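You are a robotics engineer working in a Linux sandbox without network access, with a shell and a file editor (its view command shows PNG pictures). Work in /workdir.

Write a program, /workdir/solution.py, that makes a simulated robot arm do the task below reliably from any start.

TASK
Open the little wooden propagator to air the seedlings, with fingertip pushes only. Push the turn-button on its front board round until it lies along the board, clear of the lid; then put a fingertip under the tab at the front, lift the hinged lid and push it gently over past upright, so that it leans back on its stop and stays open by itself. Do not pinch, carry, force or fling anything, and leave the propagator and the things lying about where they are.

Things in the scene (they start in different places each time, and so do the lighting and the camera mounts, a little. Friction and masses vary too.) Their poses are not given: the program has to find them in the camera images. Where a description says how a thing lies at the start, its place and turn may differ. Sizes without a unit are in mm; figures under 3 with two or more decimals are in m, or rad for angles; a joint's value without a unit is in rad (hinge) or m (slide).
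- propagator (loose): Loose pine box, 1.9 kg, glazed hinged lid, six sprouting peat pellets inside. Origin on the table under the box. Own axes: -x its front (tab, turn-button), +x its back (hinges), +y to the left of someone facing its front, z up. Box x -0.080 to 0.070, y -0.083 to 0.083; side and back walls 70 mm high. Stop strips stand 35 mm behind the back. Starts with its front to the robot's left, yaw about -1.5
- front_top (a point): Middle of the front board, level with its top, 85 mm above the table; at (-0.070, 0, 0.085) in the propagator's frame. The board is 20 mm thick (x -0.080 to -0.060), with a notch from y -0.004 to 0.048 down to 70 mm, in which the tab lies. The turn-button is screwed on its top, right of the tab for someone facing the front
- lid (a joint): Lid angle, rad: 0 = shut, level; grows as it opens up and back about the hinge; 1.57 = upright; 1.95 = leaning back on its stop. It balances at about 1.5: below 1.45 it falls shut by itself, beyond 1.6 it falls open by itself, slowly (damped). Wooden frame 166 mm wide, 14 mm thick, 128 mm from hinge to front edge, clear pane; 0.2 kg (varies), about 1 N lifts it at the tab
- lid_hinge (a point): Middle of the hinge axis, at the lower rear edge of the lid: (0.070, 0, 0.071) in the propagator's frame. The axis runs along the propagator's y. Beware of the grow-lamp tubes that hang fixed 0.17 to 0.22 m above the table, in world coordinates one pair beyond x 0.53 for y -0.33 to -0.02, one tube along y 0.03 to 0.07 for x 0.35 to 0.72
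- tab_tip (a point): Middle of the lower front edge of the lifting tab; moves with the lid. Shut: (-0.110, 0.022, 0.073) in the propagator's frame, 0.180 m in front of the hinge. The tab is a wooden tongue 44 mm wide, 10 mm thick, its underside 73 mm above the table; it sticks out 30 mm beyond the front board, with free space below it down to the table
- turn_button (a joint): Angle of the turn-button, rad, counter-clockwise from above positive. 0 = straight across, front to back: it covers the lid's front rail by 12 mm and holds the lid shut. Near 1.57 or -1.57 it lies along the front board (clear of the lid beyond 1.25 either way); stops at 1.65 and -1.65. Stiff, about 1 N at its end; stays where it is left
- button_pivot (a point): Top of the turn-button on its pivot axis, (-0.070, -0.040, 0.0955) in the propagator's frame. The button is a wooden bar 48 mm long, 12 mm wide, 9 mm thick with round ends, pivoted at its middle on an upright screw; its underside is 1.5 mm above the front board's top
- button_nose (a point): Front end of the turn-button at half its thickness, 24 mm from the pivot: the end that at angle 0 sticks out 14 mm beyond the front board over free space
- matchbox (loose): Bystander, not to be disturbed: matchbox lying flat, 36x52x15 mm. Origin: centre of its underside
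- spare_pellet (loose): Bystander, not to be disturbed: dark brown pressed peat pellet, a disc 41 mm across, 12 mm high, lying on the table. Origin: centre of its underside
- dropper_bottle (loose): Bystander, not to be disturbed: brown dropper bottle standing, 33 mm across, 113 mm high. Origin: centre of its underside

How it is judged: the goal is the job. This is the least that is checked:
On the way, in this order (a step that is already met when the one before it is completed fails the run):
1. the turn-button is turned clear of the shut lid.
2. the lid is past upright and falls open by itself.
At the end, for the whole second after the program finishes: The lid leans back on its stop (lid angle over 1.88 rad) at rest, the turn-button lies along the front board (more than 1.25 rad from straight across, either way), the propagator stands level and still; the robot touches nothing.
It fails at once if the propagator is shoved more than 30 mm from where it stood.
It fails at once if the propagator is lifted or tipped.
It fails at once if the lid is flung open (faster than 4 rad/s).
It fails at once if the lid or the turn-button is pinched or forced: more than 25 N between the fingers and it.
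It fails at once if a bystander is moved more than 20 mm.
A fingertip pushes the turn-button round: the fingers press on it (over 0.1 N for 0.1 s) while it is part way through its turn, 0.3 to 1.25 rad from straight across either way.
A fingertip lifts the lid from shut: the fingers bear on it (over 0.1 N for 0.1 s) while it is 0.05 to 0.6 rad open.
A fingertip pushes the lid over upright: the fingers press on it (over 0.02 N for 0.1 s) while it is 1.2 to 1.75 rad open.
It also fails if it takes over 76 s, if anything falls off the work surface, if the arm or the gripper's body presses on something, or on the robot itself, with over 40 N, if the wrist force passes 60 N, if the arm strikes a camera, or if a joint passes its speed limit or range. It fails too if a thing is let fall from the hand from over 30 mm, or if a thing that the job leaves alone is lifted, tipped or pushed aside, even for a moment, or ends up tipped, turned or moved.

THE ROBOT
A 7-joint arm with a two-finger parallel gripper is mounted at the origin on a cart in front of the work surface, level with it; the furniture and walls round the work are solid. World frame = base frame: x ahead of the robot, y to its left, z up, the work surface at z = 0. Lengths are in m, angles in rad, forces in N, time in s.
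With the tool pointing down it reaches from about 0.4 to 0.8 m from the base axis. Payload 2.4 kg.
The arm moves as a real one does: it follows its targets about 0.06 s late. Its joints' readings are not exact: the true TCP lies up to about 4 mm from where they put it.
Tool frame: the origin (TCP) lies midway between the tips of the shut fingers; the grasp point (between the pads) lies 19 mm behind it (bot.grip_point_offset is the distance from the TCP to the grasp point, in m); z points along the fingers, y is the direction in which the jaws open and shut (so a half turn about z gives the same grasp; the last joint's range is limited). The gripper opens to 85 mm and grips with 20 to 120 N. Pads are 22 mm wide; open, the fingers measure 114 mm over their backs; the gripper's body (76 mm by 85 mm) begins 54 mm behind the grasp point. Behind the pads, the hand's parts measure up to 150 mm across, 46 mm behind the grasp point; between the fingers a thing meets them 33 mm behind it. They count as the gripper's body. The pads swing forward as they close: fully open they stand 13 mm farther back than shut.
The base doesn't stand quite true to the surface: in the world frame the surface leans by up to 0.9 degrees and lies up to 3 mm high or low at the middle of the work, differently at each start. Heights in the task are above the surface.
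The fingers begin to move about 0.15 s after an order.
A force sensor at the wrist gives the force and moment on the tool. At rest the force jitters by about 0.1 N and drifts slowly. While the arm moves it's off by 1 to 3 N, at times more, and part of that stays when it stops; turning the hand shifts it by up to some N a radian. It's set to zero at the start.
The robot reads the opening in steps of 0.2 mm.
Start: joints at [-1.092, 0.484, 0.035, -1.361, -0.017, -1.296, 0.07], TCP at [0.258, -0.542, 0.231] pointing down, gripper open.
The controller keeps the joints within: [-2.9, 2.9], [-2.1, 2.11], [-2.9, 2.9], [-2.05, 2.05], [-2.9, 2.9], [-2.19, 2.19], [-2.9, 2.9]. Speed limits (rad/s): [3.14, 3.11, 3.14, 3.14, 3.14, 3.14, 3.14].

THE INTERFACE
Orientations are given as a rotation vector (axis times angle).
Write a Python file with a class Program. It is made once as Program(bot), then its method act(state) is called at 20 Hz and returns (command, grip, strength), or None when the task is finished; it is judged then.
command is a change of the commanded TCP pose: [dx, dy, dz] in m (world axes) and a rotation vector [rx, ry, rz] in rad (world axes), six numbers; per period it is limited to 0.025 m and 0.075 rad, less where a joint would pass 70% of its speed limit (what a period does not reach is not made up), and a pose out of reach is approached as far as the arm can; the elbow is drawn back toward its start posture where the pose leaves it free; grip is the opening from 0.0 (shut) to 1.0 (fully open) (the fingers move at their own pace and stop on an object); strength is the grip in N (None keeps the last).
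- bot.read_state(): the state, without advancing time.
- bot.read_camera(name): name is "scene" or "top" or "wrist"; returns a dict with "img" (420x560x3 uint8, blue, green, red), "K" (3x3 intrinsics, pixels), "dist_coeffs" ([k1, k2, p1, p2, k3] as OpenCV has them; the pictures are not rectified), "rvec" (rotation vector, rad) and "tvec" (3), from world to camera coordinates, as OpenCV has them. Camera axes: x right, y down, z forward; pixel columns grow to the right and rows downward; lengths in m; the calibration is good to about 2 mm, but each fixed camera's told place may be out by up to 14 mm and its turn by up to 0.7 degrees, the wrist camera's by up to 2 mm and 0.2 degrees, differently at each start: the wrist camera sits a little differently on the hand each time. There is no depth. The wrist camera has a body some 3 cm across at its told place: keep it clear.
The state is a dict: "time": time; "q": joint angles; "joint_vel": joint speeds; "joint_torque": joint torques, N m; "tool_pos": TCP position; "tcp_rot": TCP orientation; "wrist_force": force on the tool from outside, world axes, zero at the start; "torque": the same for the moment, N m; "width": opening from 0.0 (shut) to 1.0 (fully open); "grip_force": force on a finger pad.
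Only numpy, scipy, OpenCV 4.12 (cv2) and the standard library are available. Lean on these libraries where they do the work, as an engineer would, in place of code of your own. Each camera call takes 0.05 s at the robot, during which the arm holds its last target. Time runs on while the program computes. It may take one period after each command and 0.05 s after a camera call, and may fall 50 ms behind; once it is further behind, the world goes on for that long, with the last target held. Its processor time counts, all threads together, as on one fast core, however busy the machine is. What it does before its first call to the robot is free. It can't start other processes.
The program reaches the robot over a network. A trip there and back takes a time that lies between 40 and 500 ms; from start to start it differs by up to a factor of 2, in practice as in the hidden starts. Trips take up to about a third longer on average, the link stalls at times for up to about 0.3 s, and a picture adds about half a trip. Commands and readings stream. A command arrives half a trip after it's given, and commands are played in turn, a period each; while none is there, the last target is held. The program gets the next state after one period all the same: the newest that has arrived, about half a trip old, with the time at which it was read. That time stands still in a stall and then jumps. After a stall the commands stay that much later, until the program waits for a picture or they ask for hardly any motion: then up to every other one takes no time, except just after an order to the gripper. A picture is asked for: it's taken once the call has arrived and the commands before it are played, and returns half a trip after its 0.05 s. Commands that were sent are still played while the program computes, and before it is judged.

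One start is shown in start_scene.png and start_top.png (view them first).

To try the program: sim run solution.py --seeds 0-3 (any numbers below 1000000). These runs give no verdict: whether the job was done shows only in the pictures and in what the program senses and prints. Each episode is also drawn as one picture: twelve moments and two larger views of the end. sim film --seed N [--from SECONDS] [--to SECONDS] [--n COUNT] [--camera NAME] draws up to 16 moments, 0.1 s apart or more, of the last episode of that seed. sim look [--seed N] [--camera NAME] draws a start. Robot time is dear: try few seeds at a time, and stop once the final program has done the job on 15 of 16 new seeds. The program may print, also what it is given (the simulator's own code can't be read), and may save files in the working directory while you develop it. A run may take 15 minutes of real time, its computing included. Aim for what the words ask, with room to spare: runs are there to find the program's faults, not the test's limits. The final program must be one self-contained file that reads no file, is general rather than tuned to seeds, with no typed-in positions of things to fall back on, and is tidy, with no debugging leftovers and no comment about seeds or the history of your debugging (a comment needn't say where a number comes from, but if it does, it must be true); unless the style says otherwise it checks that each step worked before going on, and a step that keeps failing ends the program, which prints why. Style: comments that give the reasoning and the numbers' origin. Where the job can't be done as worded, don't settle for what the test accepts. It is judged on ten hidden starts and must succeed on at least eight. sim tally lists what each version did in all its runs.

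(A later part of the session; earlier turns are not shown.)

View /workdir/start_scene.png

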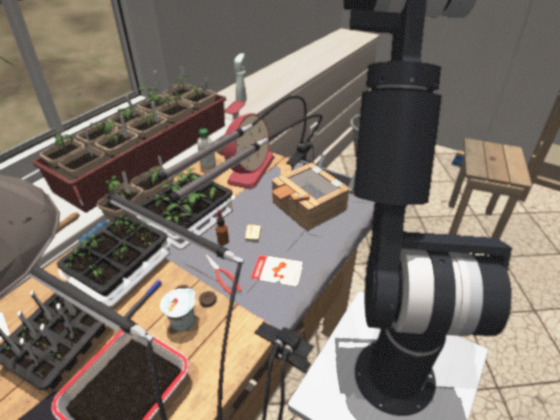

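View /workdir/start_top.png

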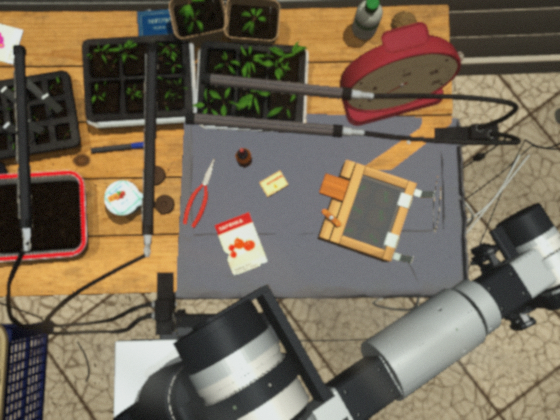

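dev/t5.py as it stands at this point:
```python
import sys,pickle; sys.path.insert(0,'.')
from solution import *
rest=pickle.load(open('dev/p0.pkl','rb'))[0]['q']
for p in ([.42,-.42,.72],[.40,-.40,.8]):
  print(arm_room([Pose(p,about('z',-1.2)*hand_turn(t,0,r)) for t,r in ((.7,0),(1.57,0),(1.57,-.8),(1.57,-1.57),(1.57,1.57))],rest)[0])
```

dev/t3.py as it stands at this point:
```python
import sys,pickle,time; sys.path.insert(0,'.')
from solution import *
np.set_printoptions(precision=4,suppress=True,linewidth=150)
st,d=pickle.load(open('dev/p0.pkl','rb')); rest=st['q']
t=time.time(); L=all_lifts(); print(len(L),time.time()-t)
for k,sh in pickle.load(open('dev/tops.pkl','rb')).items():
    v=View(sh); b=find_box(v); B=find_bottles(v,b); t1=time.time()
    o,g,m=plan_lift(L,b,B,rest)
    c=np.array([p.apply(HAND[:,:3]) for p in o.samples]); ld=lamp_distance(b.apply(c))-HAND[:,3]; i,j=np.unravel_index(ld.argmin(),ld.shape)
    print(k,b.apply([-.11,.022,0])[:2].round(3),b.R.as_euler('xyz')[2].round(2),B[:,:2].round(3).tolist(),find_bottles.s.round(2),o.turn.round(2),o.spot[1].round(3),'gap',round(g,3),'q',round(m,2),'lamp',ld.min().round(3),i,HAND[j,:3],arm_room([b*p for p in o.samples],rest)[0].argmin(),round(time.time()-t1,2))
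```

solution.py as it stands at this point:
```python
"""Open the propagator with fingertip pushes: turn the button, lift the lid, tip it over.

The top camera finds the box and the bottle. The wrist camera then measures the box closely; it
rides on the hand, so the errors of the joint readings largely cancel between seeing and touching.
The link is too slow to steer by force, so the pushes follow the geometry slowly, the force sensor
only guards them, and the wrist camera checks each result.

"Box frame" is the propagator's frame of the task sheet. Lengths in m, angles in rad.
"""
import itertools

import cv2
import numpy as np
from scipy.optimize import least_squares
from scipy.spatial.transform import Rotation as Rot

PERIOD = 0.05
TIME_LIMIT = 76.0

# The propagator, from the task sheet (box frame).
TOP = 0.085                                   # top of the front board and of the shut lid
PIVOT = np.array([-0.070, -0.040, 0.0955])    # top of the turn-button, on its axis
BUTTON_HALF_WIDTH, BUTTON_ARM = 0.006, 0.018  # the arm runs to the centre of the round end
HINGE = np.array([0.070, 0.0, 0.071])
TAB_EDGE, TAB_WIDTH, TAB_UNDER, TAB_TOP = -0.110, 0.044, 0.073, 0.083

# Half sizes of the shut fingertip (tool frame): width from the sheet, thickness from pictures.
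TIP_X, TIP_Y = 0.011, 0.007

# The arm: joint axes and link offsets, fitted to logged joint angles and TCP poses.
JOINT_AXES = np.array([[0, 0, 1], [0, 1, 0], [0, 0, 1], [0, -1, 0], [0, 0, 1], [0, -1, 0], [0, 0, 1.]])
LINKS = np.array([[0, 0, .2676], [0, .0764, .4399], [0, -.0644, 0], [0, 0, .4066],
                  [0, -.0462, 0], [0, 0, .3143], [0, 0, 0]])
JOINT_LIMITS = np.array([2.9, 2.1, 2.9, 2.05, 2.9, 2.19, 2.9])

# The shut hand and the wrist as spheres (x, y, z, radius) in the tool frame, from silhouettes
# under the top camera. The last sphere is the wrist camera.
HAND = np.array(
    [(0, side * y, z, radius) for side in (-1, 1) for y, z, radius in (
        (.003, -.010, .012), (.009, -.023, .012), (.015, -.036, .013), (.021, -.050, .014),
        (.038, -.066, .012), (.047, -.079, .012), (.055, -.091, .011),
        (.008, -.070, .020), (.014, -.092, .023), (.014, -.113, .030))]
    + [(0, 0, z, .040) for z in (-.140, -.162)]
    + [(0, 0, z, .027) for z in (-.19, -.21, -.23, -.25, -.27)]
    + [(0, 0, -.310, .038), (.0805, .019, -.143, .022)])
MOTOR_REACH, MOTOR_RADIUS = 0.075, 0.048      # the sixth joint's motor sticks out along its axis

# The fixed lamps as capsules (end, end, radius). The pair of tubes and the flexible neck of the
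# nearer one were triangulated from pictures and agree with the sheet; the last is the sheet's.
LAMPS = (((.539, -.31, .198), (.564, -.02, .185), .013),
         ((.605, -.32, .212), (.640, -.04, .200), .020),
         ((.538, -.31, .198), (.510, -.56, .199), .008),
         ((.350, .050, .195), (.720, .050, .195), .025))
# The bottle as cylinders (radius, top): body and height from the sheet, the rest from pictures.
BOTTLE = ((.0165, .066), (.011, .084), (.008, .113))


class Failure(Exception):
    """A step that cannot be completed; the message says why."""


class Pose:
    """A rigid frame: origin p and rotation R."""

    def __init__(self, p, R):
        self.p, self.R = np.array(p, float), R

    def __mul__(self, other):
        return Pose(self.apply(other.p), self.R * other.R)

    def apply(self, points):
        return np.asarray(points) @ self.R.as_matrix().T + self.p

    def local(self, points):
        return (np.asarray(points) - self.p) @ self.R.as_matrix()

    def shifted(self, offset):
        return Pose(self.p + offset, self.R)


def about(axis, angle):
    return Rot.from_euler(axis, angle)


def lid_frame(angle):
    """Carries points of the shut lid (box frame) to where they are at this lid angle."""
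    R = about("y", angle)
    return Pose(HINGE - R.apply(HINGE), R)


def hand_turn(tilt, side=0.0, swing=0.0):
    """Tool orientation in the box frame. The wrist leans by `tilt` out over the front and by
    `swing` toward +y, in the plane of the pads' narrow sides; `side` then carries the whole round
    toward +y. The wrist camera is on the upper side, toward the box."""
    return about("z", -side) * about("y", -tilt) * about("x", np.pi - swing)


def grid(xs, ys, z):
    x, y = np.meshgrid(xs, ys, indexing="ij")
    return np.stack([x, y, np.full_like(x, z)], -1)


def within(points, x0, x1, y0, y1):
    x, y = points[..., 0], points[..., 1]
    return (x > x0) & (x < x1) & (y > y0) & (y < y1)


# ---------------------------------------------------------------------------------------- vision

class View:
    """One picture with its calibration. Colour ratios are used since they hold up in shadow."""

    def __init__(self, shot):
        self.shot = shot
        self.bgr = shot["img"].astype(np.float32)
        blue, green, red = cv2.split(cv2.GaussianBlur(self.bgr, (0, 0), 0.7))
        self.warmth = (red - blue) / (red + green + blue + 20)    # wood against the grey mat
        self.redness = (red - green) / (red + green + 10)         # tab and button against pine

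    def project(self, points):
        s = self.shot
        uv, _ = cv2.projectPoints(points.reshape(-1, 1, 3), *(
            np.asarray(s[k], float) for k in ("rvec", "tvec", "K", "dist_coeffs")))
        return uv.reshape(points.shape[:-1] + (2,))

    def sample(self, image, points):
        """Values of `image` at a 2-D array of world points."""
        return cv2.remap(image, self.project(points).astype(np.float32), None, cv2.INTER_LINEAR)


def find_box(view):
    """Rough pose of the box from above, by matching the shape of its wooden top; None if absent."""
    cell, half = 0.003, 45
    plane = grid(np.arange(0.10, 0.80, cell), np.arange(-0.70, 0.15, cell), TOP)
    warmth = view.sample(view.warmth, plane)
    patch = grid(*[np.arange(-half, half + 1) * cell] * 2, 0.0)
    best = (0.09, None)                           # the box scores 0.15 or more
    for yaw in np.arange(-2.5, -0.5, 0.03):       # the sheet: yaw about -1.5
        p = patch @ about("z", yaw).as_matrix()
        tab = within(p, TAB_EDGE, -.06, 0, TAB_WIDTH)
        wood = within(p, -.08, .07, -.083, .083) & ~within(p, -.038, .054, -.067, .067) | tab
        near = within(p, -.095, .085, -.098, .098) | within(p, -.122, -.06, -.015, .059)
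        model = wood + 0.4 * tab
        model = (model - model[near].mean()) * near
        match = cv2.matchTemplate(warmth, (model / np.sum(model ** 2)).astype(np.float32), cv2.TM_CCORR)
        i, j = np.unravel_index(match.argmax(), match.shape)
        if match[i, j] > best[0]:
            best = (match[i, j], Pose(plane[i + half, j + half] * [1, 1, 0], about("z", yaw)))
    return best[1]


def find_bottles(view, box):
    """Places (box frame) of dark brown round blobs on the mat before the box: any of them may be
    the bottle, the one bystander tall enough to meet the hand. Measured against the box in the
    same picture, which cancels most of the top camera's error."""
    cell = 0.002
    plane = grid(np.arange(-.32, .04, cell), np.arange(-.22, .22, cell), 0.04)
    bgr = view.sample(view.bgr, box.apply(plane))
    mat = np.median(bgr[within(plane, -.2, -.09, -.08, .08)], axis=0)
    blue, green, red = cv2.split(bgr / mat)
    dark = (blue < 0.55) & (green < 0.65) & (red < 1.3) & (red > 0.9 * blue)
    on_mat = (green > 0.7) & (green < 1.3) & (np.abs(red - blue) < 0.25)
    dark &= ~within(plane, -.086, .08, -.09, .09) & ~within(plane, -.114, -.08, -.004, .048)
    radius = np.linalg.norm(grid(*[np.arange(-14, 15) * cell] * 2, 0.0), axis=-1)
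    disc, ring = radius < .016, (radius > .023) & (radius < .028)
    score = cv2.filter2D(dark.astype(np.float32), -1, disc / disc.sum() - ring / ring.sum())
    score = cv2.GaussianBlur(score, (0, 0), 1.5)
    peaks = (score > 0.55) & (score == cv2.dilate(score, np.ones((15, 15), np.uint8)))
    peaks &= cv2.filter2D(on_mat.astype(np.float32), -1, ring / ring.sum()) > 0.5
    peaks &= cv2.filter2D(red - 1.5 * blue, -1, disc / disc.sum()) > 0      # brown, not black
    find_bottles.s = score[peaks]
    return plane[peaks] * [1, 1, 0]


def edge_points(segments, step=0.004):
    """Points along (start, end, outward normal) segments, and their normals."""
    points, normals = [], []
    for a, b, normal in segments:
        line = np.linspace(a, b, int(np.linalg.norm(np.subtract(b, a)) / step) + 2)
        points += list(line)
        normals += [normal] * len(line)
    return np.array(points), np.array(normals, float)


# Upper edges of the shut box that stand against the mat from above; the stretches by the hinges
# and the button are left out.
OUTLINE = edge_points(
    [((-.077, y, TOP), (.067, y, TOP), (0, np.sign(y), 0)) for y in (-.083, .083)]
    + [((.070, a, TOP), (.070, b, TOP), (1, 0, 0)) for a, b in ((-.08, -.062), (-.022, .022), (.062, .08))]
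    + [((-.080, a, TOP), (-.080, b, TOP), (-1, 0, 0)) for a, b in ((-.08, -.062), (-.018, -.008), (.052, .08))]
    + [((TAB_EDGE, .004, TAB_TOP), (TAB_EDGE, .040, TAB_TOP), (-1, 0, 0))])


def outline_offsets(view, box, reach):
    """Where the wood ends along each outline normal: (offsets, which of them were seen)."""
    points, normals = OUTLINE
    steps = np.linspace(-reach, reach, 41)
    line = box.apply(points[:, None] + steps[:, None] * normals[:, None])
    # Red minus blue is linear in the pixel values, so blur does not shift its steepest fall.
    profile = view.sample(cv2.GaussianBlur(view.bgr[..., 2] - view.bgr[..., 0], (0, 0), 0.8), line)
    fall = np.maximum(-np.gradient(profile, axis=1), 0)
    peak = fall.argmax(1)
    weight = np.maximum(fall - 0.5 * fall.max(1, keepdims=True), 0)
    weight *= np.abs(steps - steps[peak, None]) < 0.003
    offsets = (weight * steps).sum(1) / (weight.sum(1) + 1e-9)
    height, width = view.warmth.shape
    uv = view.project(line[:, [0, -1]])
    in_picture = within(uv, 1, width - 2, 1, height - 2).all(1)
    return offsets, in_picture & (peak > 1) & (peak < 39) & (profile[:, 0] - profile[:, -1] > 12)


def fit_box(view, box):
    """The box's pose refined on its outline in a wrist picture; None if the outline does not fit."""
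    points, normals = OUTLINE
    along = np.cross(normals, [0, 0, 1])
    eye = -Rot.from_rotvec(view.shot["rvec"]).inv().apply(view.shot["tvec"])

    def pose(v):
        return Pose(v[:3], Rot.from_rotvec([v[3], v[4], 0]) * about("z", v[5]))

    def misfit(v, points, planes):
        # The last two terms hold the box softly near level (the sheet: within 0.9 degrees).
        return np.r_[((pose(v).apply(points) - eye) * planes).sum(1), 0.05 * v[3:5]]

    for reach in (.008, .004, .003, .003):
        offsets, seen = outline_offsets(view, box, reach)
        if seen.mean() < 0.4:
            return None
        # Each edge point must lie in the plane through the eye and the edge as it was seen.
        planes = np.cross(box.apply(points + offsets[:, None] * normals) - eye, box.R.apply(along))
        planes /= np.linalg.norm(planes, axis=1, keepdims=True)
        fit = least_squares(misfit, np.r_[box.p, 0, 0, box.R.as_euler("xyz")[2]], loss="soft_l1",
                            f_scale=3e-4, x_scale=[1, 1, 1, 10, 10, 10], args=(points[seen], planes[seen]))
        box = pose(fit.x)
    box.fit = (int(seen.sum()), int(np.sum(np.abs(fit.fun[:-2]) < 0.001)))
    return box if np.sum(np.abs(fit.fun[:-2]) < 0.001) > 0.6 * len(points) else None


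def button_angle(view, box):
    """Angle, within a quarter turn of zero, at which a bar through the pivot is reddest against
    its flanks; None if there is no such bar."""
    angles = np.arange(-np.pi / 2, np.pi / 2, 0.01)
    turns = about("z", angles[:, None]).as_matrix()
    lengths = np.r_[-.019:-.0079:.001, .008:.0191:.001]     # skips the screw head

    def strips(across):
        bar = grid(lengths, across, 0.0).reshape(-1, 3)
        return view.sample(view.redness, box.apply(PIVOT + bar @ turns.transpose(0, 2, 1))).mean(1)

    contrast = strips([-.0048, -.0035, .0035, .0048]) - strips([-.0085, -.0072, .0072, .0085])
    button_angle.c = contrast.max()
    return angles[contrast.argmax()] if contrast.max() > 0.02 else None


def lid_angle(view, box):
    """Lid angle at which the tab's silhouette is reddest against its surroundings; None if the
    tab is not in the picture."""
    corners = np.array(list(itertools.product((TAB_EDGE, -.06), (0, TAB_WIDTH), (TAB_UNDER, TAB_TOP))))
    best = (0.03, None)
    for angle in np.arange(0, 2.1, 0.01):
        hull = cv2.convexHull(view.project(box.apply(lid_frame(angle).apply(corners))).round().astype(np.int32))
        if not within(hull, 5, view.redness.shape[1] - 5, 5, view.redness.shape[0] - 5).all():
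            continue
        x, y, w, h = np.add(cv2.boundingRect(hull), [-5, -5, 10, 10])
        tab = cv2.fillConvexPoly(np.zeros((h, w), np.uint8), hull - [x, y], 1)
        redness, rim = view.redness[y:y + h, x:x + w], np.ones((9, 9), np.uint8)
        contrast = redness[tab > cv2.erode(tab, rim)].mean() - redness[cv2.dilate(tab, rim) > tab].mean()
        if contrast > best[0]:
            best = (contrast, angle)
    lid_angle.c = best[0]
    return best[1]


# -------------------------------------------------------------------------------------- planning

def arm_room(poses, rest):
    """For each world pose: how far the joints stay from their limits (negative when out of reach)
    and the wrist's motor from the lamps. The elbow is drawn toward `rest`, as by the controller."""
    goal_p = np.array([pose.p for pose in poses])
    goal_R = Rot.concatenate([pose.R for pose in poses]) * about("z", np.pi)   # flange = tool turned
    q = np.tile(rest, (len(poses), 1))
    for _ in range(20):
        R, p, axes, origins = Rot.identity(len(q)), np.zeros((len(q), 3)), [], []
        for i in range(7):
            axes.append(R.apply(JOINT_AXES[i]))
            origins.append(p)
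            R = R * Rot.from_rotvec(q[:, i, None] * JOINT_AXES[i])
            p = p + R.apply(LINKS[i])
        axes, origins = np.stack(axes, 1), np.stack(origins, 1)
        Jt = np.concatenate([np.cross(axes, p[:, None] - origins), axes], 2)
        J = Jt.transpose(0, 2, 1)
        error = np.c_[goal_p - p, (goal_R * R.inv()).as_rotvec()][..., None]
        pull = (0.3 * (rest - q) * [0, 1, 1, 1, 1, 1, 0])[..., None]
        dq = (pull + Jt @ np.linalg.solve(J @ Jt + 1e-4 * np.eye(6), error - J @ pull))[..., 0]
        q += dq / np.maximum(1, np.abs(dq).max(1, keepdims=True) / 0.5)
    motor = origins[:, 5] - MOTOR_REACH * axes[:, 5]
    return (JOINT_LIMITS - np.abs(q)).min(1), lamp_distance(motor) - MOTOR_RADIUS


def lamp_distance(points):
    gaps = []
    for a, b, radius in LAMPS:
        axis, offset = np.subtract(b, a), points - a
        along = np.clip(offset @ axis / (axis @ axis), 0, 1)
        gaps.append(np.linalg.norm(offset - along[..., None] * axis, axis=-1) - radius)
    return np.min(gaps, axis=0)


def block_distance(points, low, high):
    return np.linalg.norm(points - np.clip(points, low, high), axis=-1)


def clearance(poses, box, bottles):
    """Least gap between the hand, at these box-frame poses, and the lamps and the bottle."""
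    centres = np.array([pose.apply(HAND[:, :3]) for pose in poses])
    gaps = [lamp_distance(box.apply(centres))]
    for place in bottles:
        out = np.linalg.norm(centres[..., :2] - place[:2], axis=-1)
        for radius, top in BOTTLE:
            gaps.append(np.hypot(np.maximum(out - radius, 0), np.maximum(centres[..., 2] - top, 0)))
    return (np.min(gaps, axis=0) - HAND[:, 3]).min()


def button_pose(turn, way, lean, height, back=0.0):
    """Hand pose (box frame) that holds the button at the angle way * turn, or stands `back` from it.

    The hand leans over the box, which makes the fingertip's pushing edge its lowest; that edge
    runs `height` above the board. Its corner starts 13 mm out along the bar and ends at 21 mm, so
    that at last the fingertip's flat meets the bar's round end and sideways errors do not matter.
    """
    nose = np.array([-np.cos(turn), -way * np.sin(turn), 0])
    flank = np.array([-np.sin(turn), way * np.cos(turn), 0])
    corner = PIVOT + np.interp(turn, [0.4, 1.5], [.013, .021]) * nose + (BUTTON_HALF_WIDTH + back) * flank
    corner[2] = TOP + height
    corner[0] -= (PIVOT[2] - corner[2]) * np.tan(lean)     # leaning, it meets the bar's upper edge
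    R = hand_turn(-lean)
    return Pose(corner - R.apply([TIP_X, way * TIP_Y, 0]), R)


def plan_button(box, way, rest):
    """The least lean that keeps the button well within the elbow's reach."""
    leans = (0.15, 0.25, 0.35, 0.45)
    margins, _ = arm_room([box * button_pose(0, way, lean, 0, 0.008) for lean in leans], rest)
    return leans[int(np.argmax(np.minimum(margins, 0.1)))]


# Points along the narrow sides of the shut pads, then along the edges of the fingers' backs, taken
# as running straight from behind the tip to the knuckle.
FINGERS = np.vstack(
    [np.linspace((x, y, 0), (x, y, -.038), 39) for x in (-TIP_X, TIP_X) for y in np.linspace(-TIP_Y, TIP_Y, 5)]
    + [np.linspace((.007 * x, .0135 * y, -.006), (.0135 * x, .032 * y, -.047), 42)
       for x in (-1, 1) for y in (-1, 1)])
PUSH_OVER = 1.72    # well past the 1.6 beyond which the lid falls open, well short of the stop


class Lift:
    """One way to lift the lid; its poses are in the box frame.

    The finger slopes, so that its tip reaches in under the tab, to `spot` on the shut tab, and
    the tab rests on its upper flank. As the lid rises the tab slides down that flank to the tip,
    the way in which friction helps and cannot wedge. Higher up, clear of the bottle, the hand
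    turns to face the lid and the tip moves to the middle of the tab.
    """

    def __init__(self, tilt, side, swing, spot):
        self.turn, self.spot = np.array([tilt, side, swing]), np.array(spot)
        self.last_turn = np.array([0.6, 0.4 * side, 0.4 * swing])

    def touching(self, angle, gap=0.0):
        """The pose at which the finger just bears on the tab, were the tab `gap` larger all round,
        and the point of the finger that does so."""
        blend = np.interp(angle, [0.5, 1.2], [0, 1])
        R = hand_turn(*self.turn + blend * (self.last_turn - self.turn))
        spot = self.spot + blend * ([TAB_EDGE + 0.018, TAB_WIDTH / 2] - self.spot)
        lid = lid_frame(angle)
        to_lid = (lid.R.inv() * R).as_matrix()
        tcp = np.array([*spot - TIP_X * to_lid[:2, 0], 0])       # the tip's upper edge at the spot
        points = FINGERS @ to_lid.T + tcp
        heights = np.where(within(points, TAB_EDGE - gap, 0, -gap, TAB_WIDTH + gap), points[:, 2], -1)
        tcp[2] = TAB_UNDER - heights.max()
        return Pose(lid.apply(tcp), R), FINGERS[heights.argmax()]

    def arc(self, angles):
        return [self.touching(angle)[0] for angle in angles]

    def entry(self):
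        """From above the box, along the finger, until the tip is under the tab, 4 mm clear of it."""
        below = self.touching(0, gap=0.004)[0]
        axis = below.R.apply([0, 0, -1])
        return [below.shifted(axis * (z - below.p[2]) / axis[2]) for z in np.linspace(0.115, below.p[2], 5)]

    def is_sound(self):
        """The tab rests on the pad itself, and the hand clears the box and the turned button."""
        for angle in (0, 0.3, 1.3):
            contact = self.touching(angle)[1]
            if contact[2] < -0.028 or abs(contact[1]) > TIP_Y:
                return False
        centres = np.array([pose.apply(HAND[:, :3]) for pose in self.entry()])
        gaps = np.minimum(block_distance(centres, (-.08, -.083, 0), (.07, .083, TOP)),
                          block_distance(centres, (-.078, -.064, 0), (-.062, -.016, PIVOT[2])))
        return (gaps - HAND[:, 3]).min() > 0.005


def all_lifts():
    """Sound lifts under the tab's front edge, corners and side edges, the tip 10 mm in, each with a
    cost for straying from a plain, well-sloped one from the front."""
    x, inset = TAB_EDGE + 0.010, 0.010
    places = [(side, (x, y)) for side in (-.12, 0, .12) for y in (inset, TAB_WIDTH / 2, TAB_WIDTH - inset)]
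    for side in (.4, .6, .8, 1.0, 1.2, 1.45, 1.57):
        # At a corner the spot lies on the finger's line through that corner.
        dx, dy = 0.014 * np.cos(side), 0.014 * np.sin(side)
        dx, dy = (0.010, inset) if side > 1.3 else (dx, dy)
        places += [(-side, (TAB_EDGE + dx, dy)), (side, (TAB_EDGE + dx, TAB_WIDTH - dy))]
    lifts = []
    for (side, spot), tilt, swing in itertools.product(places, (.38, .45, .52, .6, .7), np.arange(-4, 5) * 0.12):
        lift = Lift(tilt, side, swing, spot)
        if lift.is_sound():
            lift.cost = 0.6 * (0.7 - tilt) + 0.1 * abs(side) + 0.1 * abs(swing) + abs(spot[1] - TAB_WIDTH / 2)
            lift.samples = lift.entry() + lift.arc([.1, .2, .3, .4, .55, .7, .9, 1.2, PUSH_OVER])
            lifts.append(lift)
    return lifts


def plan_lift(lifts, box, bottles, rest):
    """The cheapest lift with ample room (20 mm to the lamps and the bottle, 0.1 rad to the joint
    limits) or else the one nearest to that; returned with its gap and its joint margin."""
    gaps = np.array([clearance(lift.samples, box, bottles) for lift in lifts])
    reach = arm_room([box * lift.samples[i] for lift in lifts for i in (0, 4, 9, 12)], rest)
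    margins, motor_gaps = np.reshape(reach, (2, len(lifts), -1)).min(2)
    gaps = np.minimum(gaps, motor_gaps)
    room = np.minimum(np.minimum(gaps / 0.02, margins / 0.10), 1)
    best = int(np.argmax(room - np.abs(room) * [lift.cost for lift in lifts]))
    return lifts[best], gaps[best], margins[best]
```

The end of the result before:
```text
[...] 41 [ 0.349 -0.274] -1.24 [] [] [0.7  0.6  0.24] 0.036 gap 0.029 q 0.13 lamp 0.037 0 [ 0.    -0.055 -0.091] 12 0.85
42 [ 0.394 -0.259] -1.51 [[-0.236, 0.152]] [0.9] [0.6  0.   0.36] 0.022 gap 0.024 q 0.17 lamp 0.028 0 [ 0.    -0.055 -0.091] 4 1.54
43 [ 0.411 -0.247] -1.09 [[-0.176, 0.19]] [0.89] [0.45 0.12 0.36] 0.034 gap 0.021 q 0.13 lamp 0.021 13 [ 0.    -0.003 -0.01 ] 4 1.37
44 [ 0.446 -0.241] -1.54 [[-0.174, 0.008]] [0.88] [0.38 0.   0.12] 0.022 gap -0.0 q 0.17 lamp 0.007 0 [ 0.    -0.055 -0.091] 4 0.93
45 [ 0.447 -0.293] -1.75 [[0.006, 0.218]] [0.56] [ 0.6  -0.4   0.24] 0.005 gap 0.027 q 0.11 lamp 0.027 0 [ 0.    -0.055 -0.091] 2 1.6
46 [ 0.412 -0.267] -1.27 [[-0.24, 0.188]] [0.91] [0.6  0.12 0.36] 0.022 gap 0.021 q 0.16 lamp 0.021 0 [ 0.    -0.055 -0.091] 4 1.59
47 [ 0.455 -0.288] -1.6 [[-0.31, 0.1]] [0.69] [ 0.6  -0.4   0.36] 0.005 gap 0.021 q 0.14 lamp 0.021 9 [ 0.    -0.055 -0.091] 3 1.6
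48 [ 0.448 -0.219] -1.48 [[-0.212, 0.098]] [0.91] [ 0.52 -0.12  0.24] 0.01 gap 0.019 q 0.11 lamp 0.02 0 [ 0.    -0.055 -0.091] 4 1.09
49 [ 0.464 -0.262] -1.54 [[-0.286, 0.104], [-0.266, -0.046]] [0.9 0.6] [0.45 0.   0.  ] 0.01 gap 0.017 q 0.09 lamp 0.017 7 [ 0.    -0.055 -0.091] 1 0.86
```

```bash
cd /workdir; python3 - <<'E'
s=open('solution.py').read()
def rep(a,b):
    global s
    assert s.count(a)==1,a
    s=s.replace(a,b)
def cut(a,b,new):
    global s
    i=s.index(a); j=s.index(b,i) if b else len(s)
    s=s[:i]+new+s[j:]
rep("TIME_LIMIT = 76.0\n","")
rep("import Rotation as Rot\n","import Rotation as Rot, Slerp\n")
rep('''class Pose:''','''class Blocked(Exception):
    """The hand met more force than the move should take."""


class Pose:''')
cut('def button_pose','# Points along the narrow','''# Looking down from here the wrist camera has the whole shut box in view, and the hand is above
# the lamps; from the second pose it looks at the open lid.
BOX_VIEW = Pose([-.045, -.010, .24], hand_turn(0))
LID_VIEW = Pose([0, .010, .29], hand_turn(0.5))


def button_pose(turn, way, lean, height, back=0.0):
    """Hand pose (box frame) that holds the button at the angle way * turn, or stands `back` from it.

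    The hand leans over the box, which makes the fingertip's pushing edge its lowest; that edge
    runs `height` above the board. Its corner starts 13 mm out along the bar and ends at 23 mm, so
    that at last the fingertip's flat meets the bar's round end and sideways errors do not matter.
    """
    nose = np.array([-np.cos(turn), -way * np.sin(turn), 0])
    flank = np.array([-np.sin(turn), way * np.cos(turn), 0])
    corner = PIVOT + np.interp(turn, [0.5, 1.5], [.013, .023]) * nose + (BUTTON_HALF_WIDTH + back) * flank
    corner[2] = TOP + height
    corner[0] -= (PIVOT[2] - corner[2]) * np.tan(lean)     # leaning, it meets the bar's upper edge
    R = hand_turn(-lean)
    return Pose(corner - R.apply([TIP_X, way * TIP_Y, 0]), R)


def button_path(start, end, way, lean, height):
    """Poses above and beside the button, through the push, and back and up from it."""
    beside, after = (button_pose(turn, way, lean, height, 0.008) for turn in (start, end))
    push = [button_pose(turn, way, lean, height) for turn in np.linspace(start, end, 20)]
    return [beside.shifted([0, 0, .03]), beside, *push, after, after.shifted([0, 0, .03])]


def room(gap, joint_margin):
    """1 for ample room: 20 mm to the lamps and the bottle, and 0.1 rad to the joint limits."""
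    return np.minimum(np.minimum(gap / 0.02, joint_margin / 0.10), 1)


def button_lean(start, way, box, bottles, rest):
    """The least lean with ample room; leaning brings the wrist within reach and off the lamp."""
    def room_at(lean):
        path = button_path(start, np.pi / 2, way, lean, 0.005)
        return room(clearance(path, box, bottles), arm_room([box * p for p in path[::4]], rest)[0].min())

    return max((0.12, 0.22, 0.32, 0.42), key=room_at)


''')
rep('''            lift.samples = lift.entry() + lift.arc([.1, .2, .3, .4, .55, .7, .9, 1.2, PUSH_OVER])
''','''            lift.samples = lift.entry() + lift.arc([.1, .2, .3, .4, .55, .7, .9, 1.2, PUSH_OVER])
            lift.samples += [lift.samples[0].shifted([0, 0, z]) for z in (.025, .05, .075)]
''')
cut('def plan_lift',None,'''def plan_lift(lifts, box, bottles, rest):
    """The cheapest lift with ample room, or else the nearest to that, with its gap and joint margin."""
    gaps = np.array([clearance(lift.samples, box, bottles) for lift in lifts])
    reach = arm_room([box * lift.samples[i] for lift in lifts for i in (0, 4, 9, 12)], rest)
    margins, motor_gaps = np.reshape(reach, (2, len(lifts), -1)).min(2)
    gaps = np.minimum(gaps, motor_gaps)
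    rooms = room(gaps, margins)
    best = int(np.argmax(rooms - np.abs(rooms) * [lift.cost for lift in lifts]))
    return lifts[best], gaps[best], margins[best]


# ------------------------------------------------------------------------------------- the robot

FAST, NEAR, PUSH, SWING = 0.18, 0.05, 0.02, 0.07      # TCP speeds; SWING turns the lid at 0.4 rad/s
TURN_RATE = 0.7
# The pushes take 1 to 3 N and the sensor strays by as much in motion, more when the hand turns.
PUSH_FORCE_LIMIT, TRAVEL_FORCE_LIMIT = 7.0, 12.0
BUTTON_AIM, BUTTON_DONE = 1.50, 1.42      # the aim leaves 2 mm before the button meets its stop
LID_DONE = 1.89                           # the stop is at 1.95; the tab's picture is good to 0.03


class Program:
    """The steps are generators that yield one command per period."""

    def __init__(self, bot):
        self.bot = bot
        self.lifts = all_lifts()
        self.steps = self.run()
        self.state = self.target = self.rest = self.box = None
        self.bottles = []
        self.trail = []       # targets since the hand last left the view over the box

    def act(self, state):
        self.state = state
        try:
            return next(self.steps), 0.0, 20.0       # the fingers stay shut: one fingertip
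        except StopIteration:
            print("Done: the button lies along the board and the lid rests on its stop.")
        except (Failure, Blocked) as reason:
            print(f"Giving up: {reason}")
        return None

    def run(self):
        self.rest = np.array(self.state["q"])
        self.target = self.measured()
        top = View(self.bot.read_camera("top"))
        self.box = find_box(top)
        if self.box is None:
            raise Failure("the top camera does not see the propagator")
        self.bottles = find_bottles(top, self.box)
        angle = yield from self.survey()
        yield from self.turn_button(angle)
        yield from self.open_lid()

    def survey(self):
        """From above, measure the shut box anew; returns the button's angle."""
        for _ in range(3):
            yield from self.follow([BOX_VIEW], FAST)
            view = yield from self.look()
            self.trail = [self.target]
            rough = find_box(view)
            box = rough and fit_box(view, rough)
            self.box = box or rough or self.box
            angle = box and button_angle(view, box)
            if angle is not None:
                return angle
        raise Failure("the wrist camera cannot make out the shut box and its button")

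    def turn_button(self, angle):
        """Push the nose round the shorter way, and again with corrections if it falls short."""
        aim, height = BUTTON_AIM, 0.005       # about the middle of the button's 1.5 to 10.5 mm
        for _ in range(3):
            way = 1 if angle >= 0 else -1
            lean = button_lean(abs(angle), way, self.box, self.bottles, self.rest)
            above, beside, *push, after, up = button_path(abs(angle), aim, way, lean, height)
            try:
                yield from self.follow([above], FAST)
                yield from self.follow([beside], NEAR, PUSH_FORCE_LIMIT)
                yield from self.follow(push, PUSH, PUSH_FORCE_LIMIT, settle=True)
                yield from self.follow([after, up], NEAR)
                blocked = False
            except Blocked:
                yield from self.retrace()
                blocked = True
            angle = yield from self.survey()
            print(f"Button at {angle:.2f} rad.")
            if abs(angle) >= BUTTON_DONE:
                return
            if blocked:                       # probably low, on the board
                height += 0.002
            elif abs(angle) < 1.15:           # slipped over the top
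                height -= 0.0025
            else:                             # pushed, but not quite far enough
                aim += BUTTON_AIM - abs(angle)
        raise Failure("the button will not turn clear of the lid")

    def open_lid(self):
        for _ in range(2):
            lift, gap, margin = plan_lift(self.lifts, self.box, self.bottles, self.rest)
            self.plan = (lift.turn, lift.spot, gap, margin)
            if gap < -0.003 or margin < -0.03:        # by this much the models err on the safe side
                raise Failure("no room for the hand at the tab between lamp, bottle and the arm's reach")
            try:
                if (yield from self.raise_lid(lift)):
                    break
                print("The lid did not rise with the finger.")
            except Blocked as reason:
                print(f"Backing out: {reason}")
            yield from self.retrace()
            if abs((yield from self.survey())) < 1.3:
                raise Failure("the button has turned back over the lid")
        else:
            raise Failure("the lid will not lift")
        yield from self.push_over(lift)

    def raise_lid(self, lift):
        """Put the fingertip under the tab and lift; returns whether the lid is seen to follow."""
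        above, *inward = lift.entry()
        yield from self.follow([above.shifted([0, 0, .10])], FAST)
        yield from self.follow([above], FAST / 2)
        yield from self.follow(inward, NEAR, PUSH_FORCE_LIMIT, settle=True)
        yield from self.follow(lift.arc(np.linspace(0, 0.1, 3)), PUSH, PUSH_FORCE_LIMIT)
        yield from self.follow(lift.arc(np.linspace(0.1, 0.5, 9)), SWING, PUSH_FORCE_LIMIT)
        angle = lid_angle((yield from self.look()), self.box)
        print("mid", angle, lid_angle.c)
        return angle is not None and abs(angle - 0.5) < 0.2

    def push_over(self, lift):
        """Carry on past upright, draw back, and watch the lid come to rest on its stop."""
        path = lift.arc(np.linspace(0.5, PUSH_OVER, 25))
        yield from self.follow(path, SWING, PUSH_FORCE_LIMIT, settle=True)
        yield from self.follow([path[-1].shifted([-.03, 0, .015]), LID_VIEW], FAST / 2)
        last = None
        for _ in range(8):
            angle = lid_angle((yield from self.look()), self.box)
            print("lid", angle, lid_angle.c)
            if angle and last and angle > LID_DONE and abs(angle - last) < 0.015:
                return
            last = angle
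        raise Failure(f"the lid is not seen at rest on its stop (last angle: {last})")

    def measured(self):
        return Pose(self.state["tool_pos"], Rot.from_rotvec(self.state["tcp_rot"]))

    def follow(self, path, speed, force_limit=TRAVEL_FORCE_LIMIT, settle=False):
        """Move through box-frame poses, watching the force; with `settle`, until the arm is there."""
        start_force, strikes = np.array(self.state["wrist_force"]), 0
        moves = self.glide([self.box * pose for pose in path], speed)
        for command in itertools.chain(moves, self.settle() if settle else ()):
            yield command
            self.trail.append(self.target)
            force = np.linalg.norm(self.state["wrist_force"] - start_force)
            strikes = strikes + 1 if force > force_limit else 0
            if strikes >= 2:
                raise Blocked(f"the hand met {force:.0f} N")

    def retrace(self):
        """Go back the way the hand came, which also lowers a lid that rests on the finger."""
        yield from self.glide(self.trail[::-1], SWING)

    def glide(self, poses, speed):
        """Commands along world poses, with 0.3 s ramps at both ends."""
        poses = [self.target, *poses]
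        points, turns = np.array([p.p for p in poses]), Rot.concatenate([p.R for p in poses])
        spans = np.maximum(np.linalg.norm(np.diff(points, axis=0), axis=1) / speed,
                           (turns[1:] * turns[:-1].inv()).magnitude() / TURN_RATE)
        times = np.r_[0, np.cumsum(spans + 1e-6)]
        pace = np.convolve(np.ones(int(times[-1] / PERIOD) + 1), np.ones(6))
        moments = np.minimum(times[-1] * np.cumsum(pace) / pace.sum(), times[-1])
        for t, R in zip(moments, Slerp(times, turns)(moments)):
            last, self.target = self.target, Pose([np.interp(t, times, axis) for axis in points.T], R)
            yield np.r_[self.target.p - last.p, (R * last.R.inv()).as_rotvec()]

    def settle(self):
        """Hold until fresh readings show the arm still at its target, or still for 1.5 s elsewhere."""
        still_since = self.state["time"]
        while True:
            yield np.zeros(6)
            if np.abs(self.state["joint_vel"]).max() > 0.01:
                still_since = self.state["time"]
            arrived = np.linalg.norm(self.measured().p - self.target.p) < 0.003
            if self.state["time"] - still_since > (0.12 if arrived else 1.5):
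                return

    def look(self):
        """A wrist picture at rest. All commands have been played by then, so later moves are
        reckoned from the measured pose, which takes out the arm's sag of about 1 mm."""
        yield from self.settle()
        view = View(self.bot.read_camera("wrist"))
        self.state = self.bot.read_state()
        self.target = self.measured()
        return view
''')
open('solution.py','w').write(s)
E
cat > dev/t7.py <<'E'
import sys,pickle,time; sys.path.insert(0,'.')
from solution import *
np.set_printoptions(precision=3,suppress=True,linewidth=150)
st,d=pickle.load(open('dev/p0.pkl','rb')); rest=st['q']; L=all_lifts()
def line(a,b): 
    S=Slerp([0,1],Rot.concatenate([a.R,b.R])); return [Pose(a.p+u*(b.p-a.p),S(u)) for u in np.linspace(0,1,12)]
for k,sh in pickle.load(open('dev/tops.pkl','rb')).items():
    v=View(sh); b=find_box(v); B=find_bottles(v,b)
    ev=lambda P:(int(1000*min(clearance(P,b,B),arm_room([b*p for p in P],rest)[1].min())),float(arm_room([b*p for p in P],rest)[0].min().round(2)))
    r=[]
    for way in (1,-1):
        le=button_lean(0,way,b,B,rest); P=button_path(0,1.5,way,le,.005); r+=[le,ev(P),ev(line(BOX_VIEW,P[0])+line(P[-1],BOX_VIEW))]
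    o,g,m=plan_lift(L,b,B,rest); a=o.entry()[0]; h=a.shifted([0,0,.1]); P=o.arc(np.linspace(0,1.72,30))
    print(k,r,'to',ev(line(BOX_VIEW,h)+line(h,a)),'lift',ev(o.entry()+P),'out',ev(line(P[-1],LID_VIEW)))
E
python3 dev/t7.py
```

```text
1 [0.22, (71, 0.09), (72, 0.12), 0.22, (76, 0.08), (78, 0.11)] to (32, 0.11) lift (16, 0.07) out (84, 0.26)
2 [0.12, (41, 0.22), (41, 0.25), 0.12, (47, 0.21), (47, 0.24)] to (20, 0.09) lift (21, 0.08) out (59, 0.42)
3 [0.12, (96, 0.18), (95, 0.21), 0.12, (98, 0.18), (101, 0.21)] to (32, 0.18) lift (27, 0.11) out (42, 0.24)
4 [0.12, (79, 0.14), (79, 0.17), 0.12, (82, 0.13), (85, 0.16)] to (23, 0.15) lift (24, 0.11) out (41, 0.24)
5 [0.12, (98, 0.13), (98, 0.15), 0.12, (104, 0.12), (104, 0.15)] to (29, 0.15) lift (19, 0.11) out (93, 0.29)
6 [0.12, (129, 0.09), (129, 0.12), 0.12, (133, 0.09), (134, 0.12)] to (26, 0.25) lift (28, 0.14) out (84, 0.17)
10 [0.32, (81, 0.11), (81, 0.13), 0.32, (86, 0.09), (86, 0.12)] to (21, 0.18) lift (21, 0.13) out (112, 0.27)
11 [0.12, (59, 0.12), (59, 0.15), 0.12, (64, 0.11), (64, 0.13)] to (38, 0.04) lift (11, 0.03) out (93, 0.25)
12 [0.22, (105, 0.13), (105, 0.16), 0.22, (110, 0.12), (111, 0.15)] to (25, 0.23) lift (21, 0.15) out (90, 0.22)
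13 [0.12, (49, 0.26), (49, 0.28), 0.12, (55, 0.25), (55, 0.28)] to (20, 0.09) lift (19, 0.09) out (47, 0.41)
14 [0.12, (75, 0.21), (75, 0.24), 0.12, (78, 0.21), (81, 0.24)] to (26, 0.15) lift (23, 0.11) out (26, 0.28)
15 [0.42, (4, 0.41), (4, 0.43), 0.42, (9, 0.39), (9, 0.41)] to (22, -0.02) lift (1, -0.01) out (66, 0.43)
16 [0.12, (63, 0.18), (64, 0.21), 0.12, (67, 0.17), (70, 0.2)] to (23, 0.13) lift (19, 0.1) out (29, 0.28)
17 [0.12, (68, 0.25), (68, 0.27), 0.12, (71, 0.25), (74, 0.27)] to (19, 0.17) lift (22, 0.13) out (22, 0.31)
18 [0.12, (107, 0.12), (107, 0.14), 0.12, (111, 0.11), (112, 0.14)] to (26, 0.23) lift (23, 0.15) out (82, 0.24)
19 [0.42, (7, 0.35), (7, 0.37), 0.42, (12, 0.33), (12, 0.36)] to (17, -0.02) lift (-2, -0.02) out (68, 0.39)
20 [0.12, (58, 0.15), (58, 0.18), 0.12, (63, 0.14), (64, 0.17)] to (22, 0.12) lift (22, 0.1) out (69, 0.35)
21 [0.12, (77, 0.19), (77, 0.21), 0.12, (82, 0.18), (83, 0.21)] to (23, 0.16) lift (23, 0.12) out (74, 0.34)
22 [0.12, (50, 0.2), (50, 0.22), 0.12, (55, 0.19), (56, 0.21)] to (19, 0.1) lift (20, 0.09) out (57, 0.38)
23 [0.12, (39, 0.22), (39, 0.24), 0.12, (43, 0.2), (43, 0.23)] to (23, 0.05) lift (12, 0.05) out (100, 0.36)
24 [0.22, (20, 0.28), (20, 0.31), 0.12, (24, 0.24), (24, 0.26)] to (19, 0.06) lift (11, 0.06) out (66, 0.4)
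25 [0.12, (51, 0.22), (51, 0.25), 0.12, (55, 0.21), (57, 0.24)] to (20, 0.12) lift (20, 0.11) out (40, 0.37)
26 [0.12, (11, 0.36), (11, 0.39), 0.22, (16, 0.41), (16, 0.44)] to (22, 0.05) lift (8, 0.05) out (18, 0.51)
27 [0.12, (68, 0.21), (68, 0.24), 0.12, (74, 0.2), (74, 0.23)] to (19, 0.1) lift (19, 0.1) out (72, 0.38)
28 [0.12, (48, 0.22), (48, 0.25), 0.12, (53, 0.22), (54, 0.24)] to (19, 0.1) lift (18, 0.09) out (38, 0.37)
29 [0.22, (60, 0.12), (60, 0.15), 0.22, (66, 0.11), (66, 0.14)] to (22, 0.12) lift (21, 0.09) out (83, 0.29)
30 [0.12, (30, 0.26), (30, 0.28), 0.12, (35, 0.25), (35, 0.27)] to (19, 0.09) lift (14, 0.09) out (63, 0.43)
31 [0.12, (47, 0.24), (47, 0.27), 0.12, (50, 0.24), (54, 0.27)] to (17, 0.14) lift (17, 0.12) out (18, 0.35)
32 [0.12, (110, 0.11), (110, 0.14), 0.12, (114, 0.11), (115, 0.13)] to (29, 0.22) lift (23, 0.14) out (85, 0.23)
33 [0.42, (10, 0.31), (10, 0.34), 0.42, (15, 0.3), (15, 0.33)] to (12, 0.08) lift (1, 0.08) out (53, 0.38)
34 [0.32, (68, 0.13), (69, 0.16), 0.32, (73, 0.12), (75, 0.15)] to (31, 0.16) lift (13, 0.09) out (62, 0.23)
35 [0.12, (88, 0.16), (88, 0.19), 0.12, (94, 0.16), (94, 0.19)] to (27, 0.13) lift (21, 0.1) out (80, 0.31)
36 [0.12, (22, 0.32), (22, 0.35), 0.12, (27, 0.31), (29, 0.34)] to (25, 0.05) lift (11, 0.05) out (18, 0.46)
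37 [0.12, (44, 0.19), (44, 0.21), 0.12, (49, 0.18), (49, 0.2)] to (28, 0.1) lift (29, 0.09) out (75, 0.35)
38 [0.12, (80, 0.17), (80, 0.2), 0.12, (83, 0.17), (86, 0.19)] to (22, 0.15) lift (22, 0.11) out (33, 0.25)
39 [0.12, (111, 0.14), (111, 0.16), 0.12, (116, 0.13), (117, 0.16)] to (24, 0.23) lift (20, 0.17) out (85, 0.24)
40 [0.12, (40, 0.16), (40, 0.19), 0.12, (46, 0.15), (46, 0.18)] to (20, 0.09) lift (19, 0.08) out (75, 0.34)
41 [0.12, (145, 0.11), (144, 0.14), 0.12, (148, 0.12), (149, 0.14)] to (33, 0.23) lift (28, 0.13) out (84, 0.16)
42 [0.12, (107, 0.1), (107, 0.13), 0.12, (112, 0.1), (113, 0.13)] to (23, 0.25) lift (23, 0.17) out (86, 0.24)
43 [0.12, (84, 0.21), (83, 0.24), 0.12, (86, 0.21), (89, 0.24)] to (21, 0.19) lift (21, 0.13) out (21, 0.25)
44 [0.12, (59, 0.17), (59, 0.19), 0.12, (62, 0.16), (65, 0.19)] to (6, 0.21) lift (0, 0.17) out (56, 0.34)
45 [0.12, (60, 0.21), (60, 0.24), 0.12, (65, 0.2), (65, 0.23)] to (25, 0.11) lift (27, 0.1) out (81, 0.41)
46 [0.12, (83, 0.21), (83, 0.24), 0.12, (87, 0.21), (89, 0.23)] to (24, 0.13) lift (25, 0.1) out (39, 0.28)
47 [0.12, (48, 0.25), (48, 0.28), 0.12, (53, 0.24), (53, 0.27)] to (22, 0.11) lift (20, 0.11) out (54, 0.43)
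48 [0.12, (57, 0.15), (57, 0.18), 0.12, (61, 0.14), (64, 0.17)] to (19, 0.16) lift (19, 0.11) out (47, 0.32)
49 [0.12, (39, 0.24), (39, 0.27), 0.12, (44, 0.23), (46, 0.26)] to (21, 0.09) lift (16, 0.09) out (39, 0.41)
```

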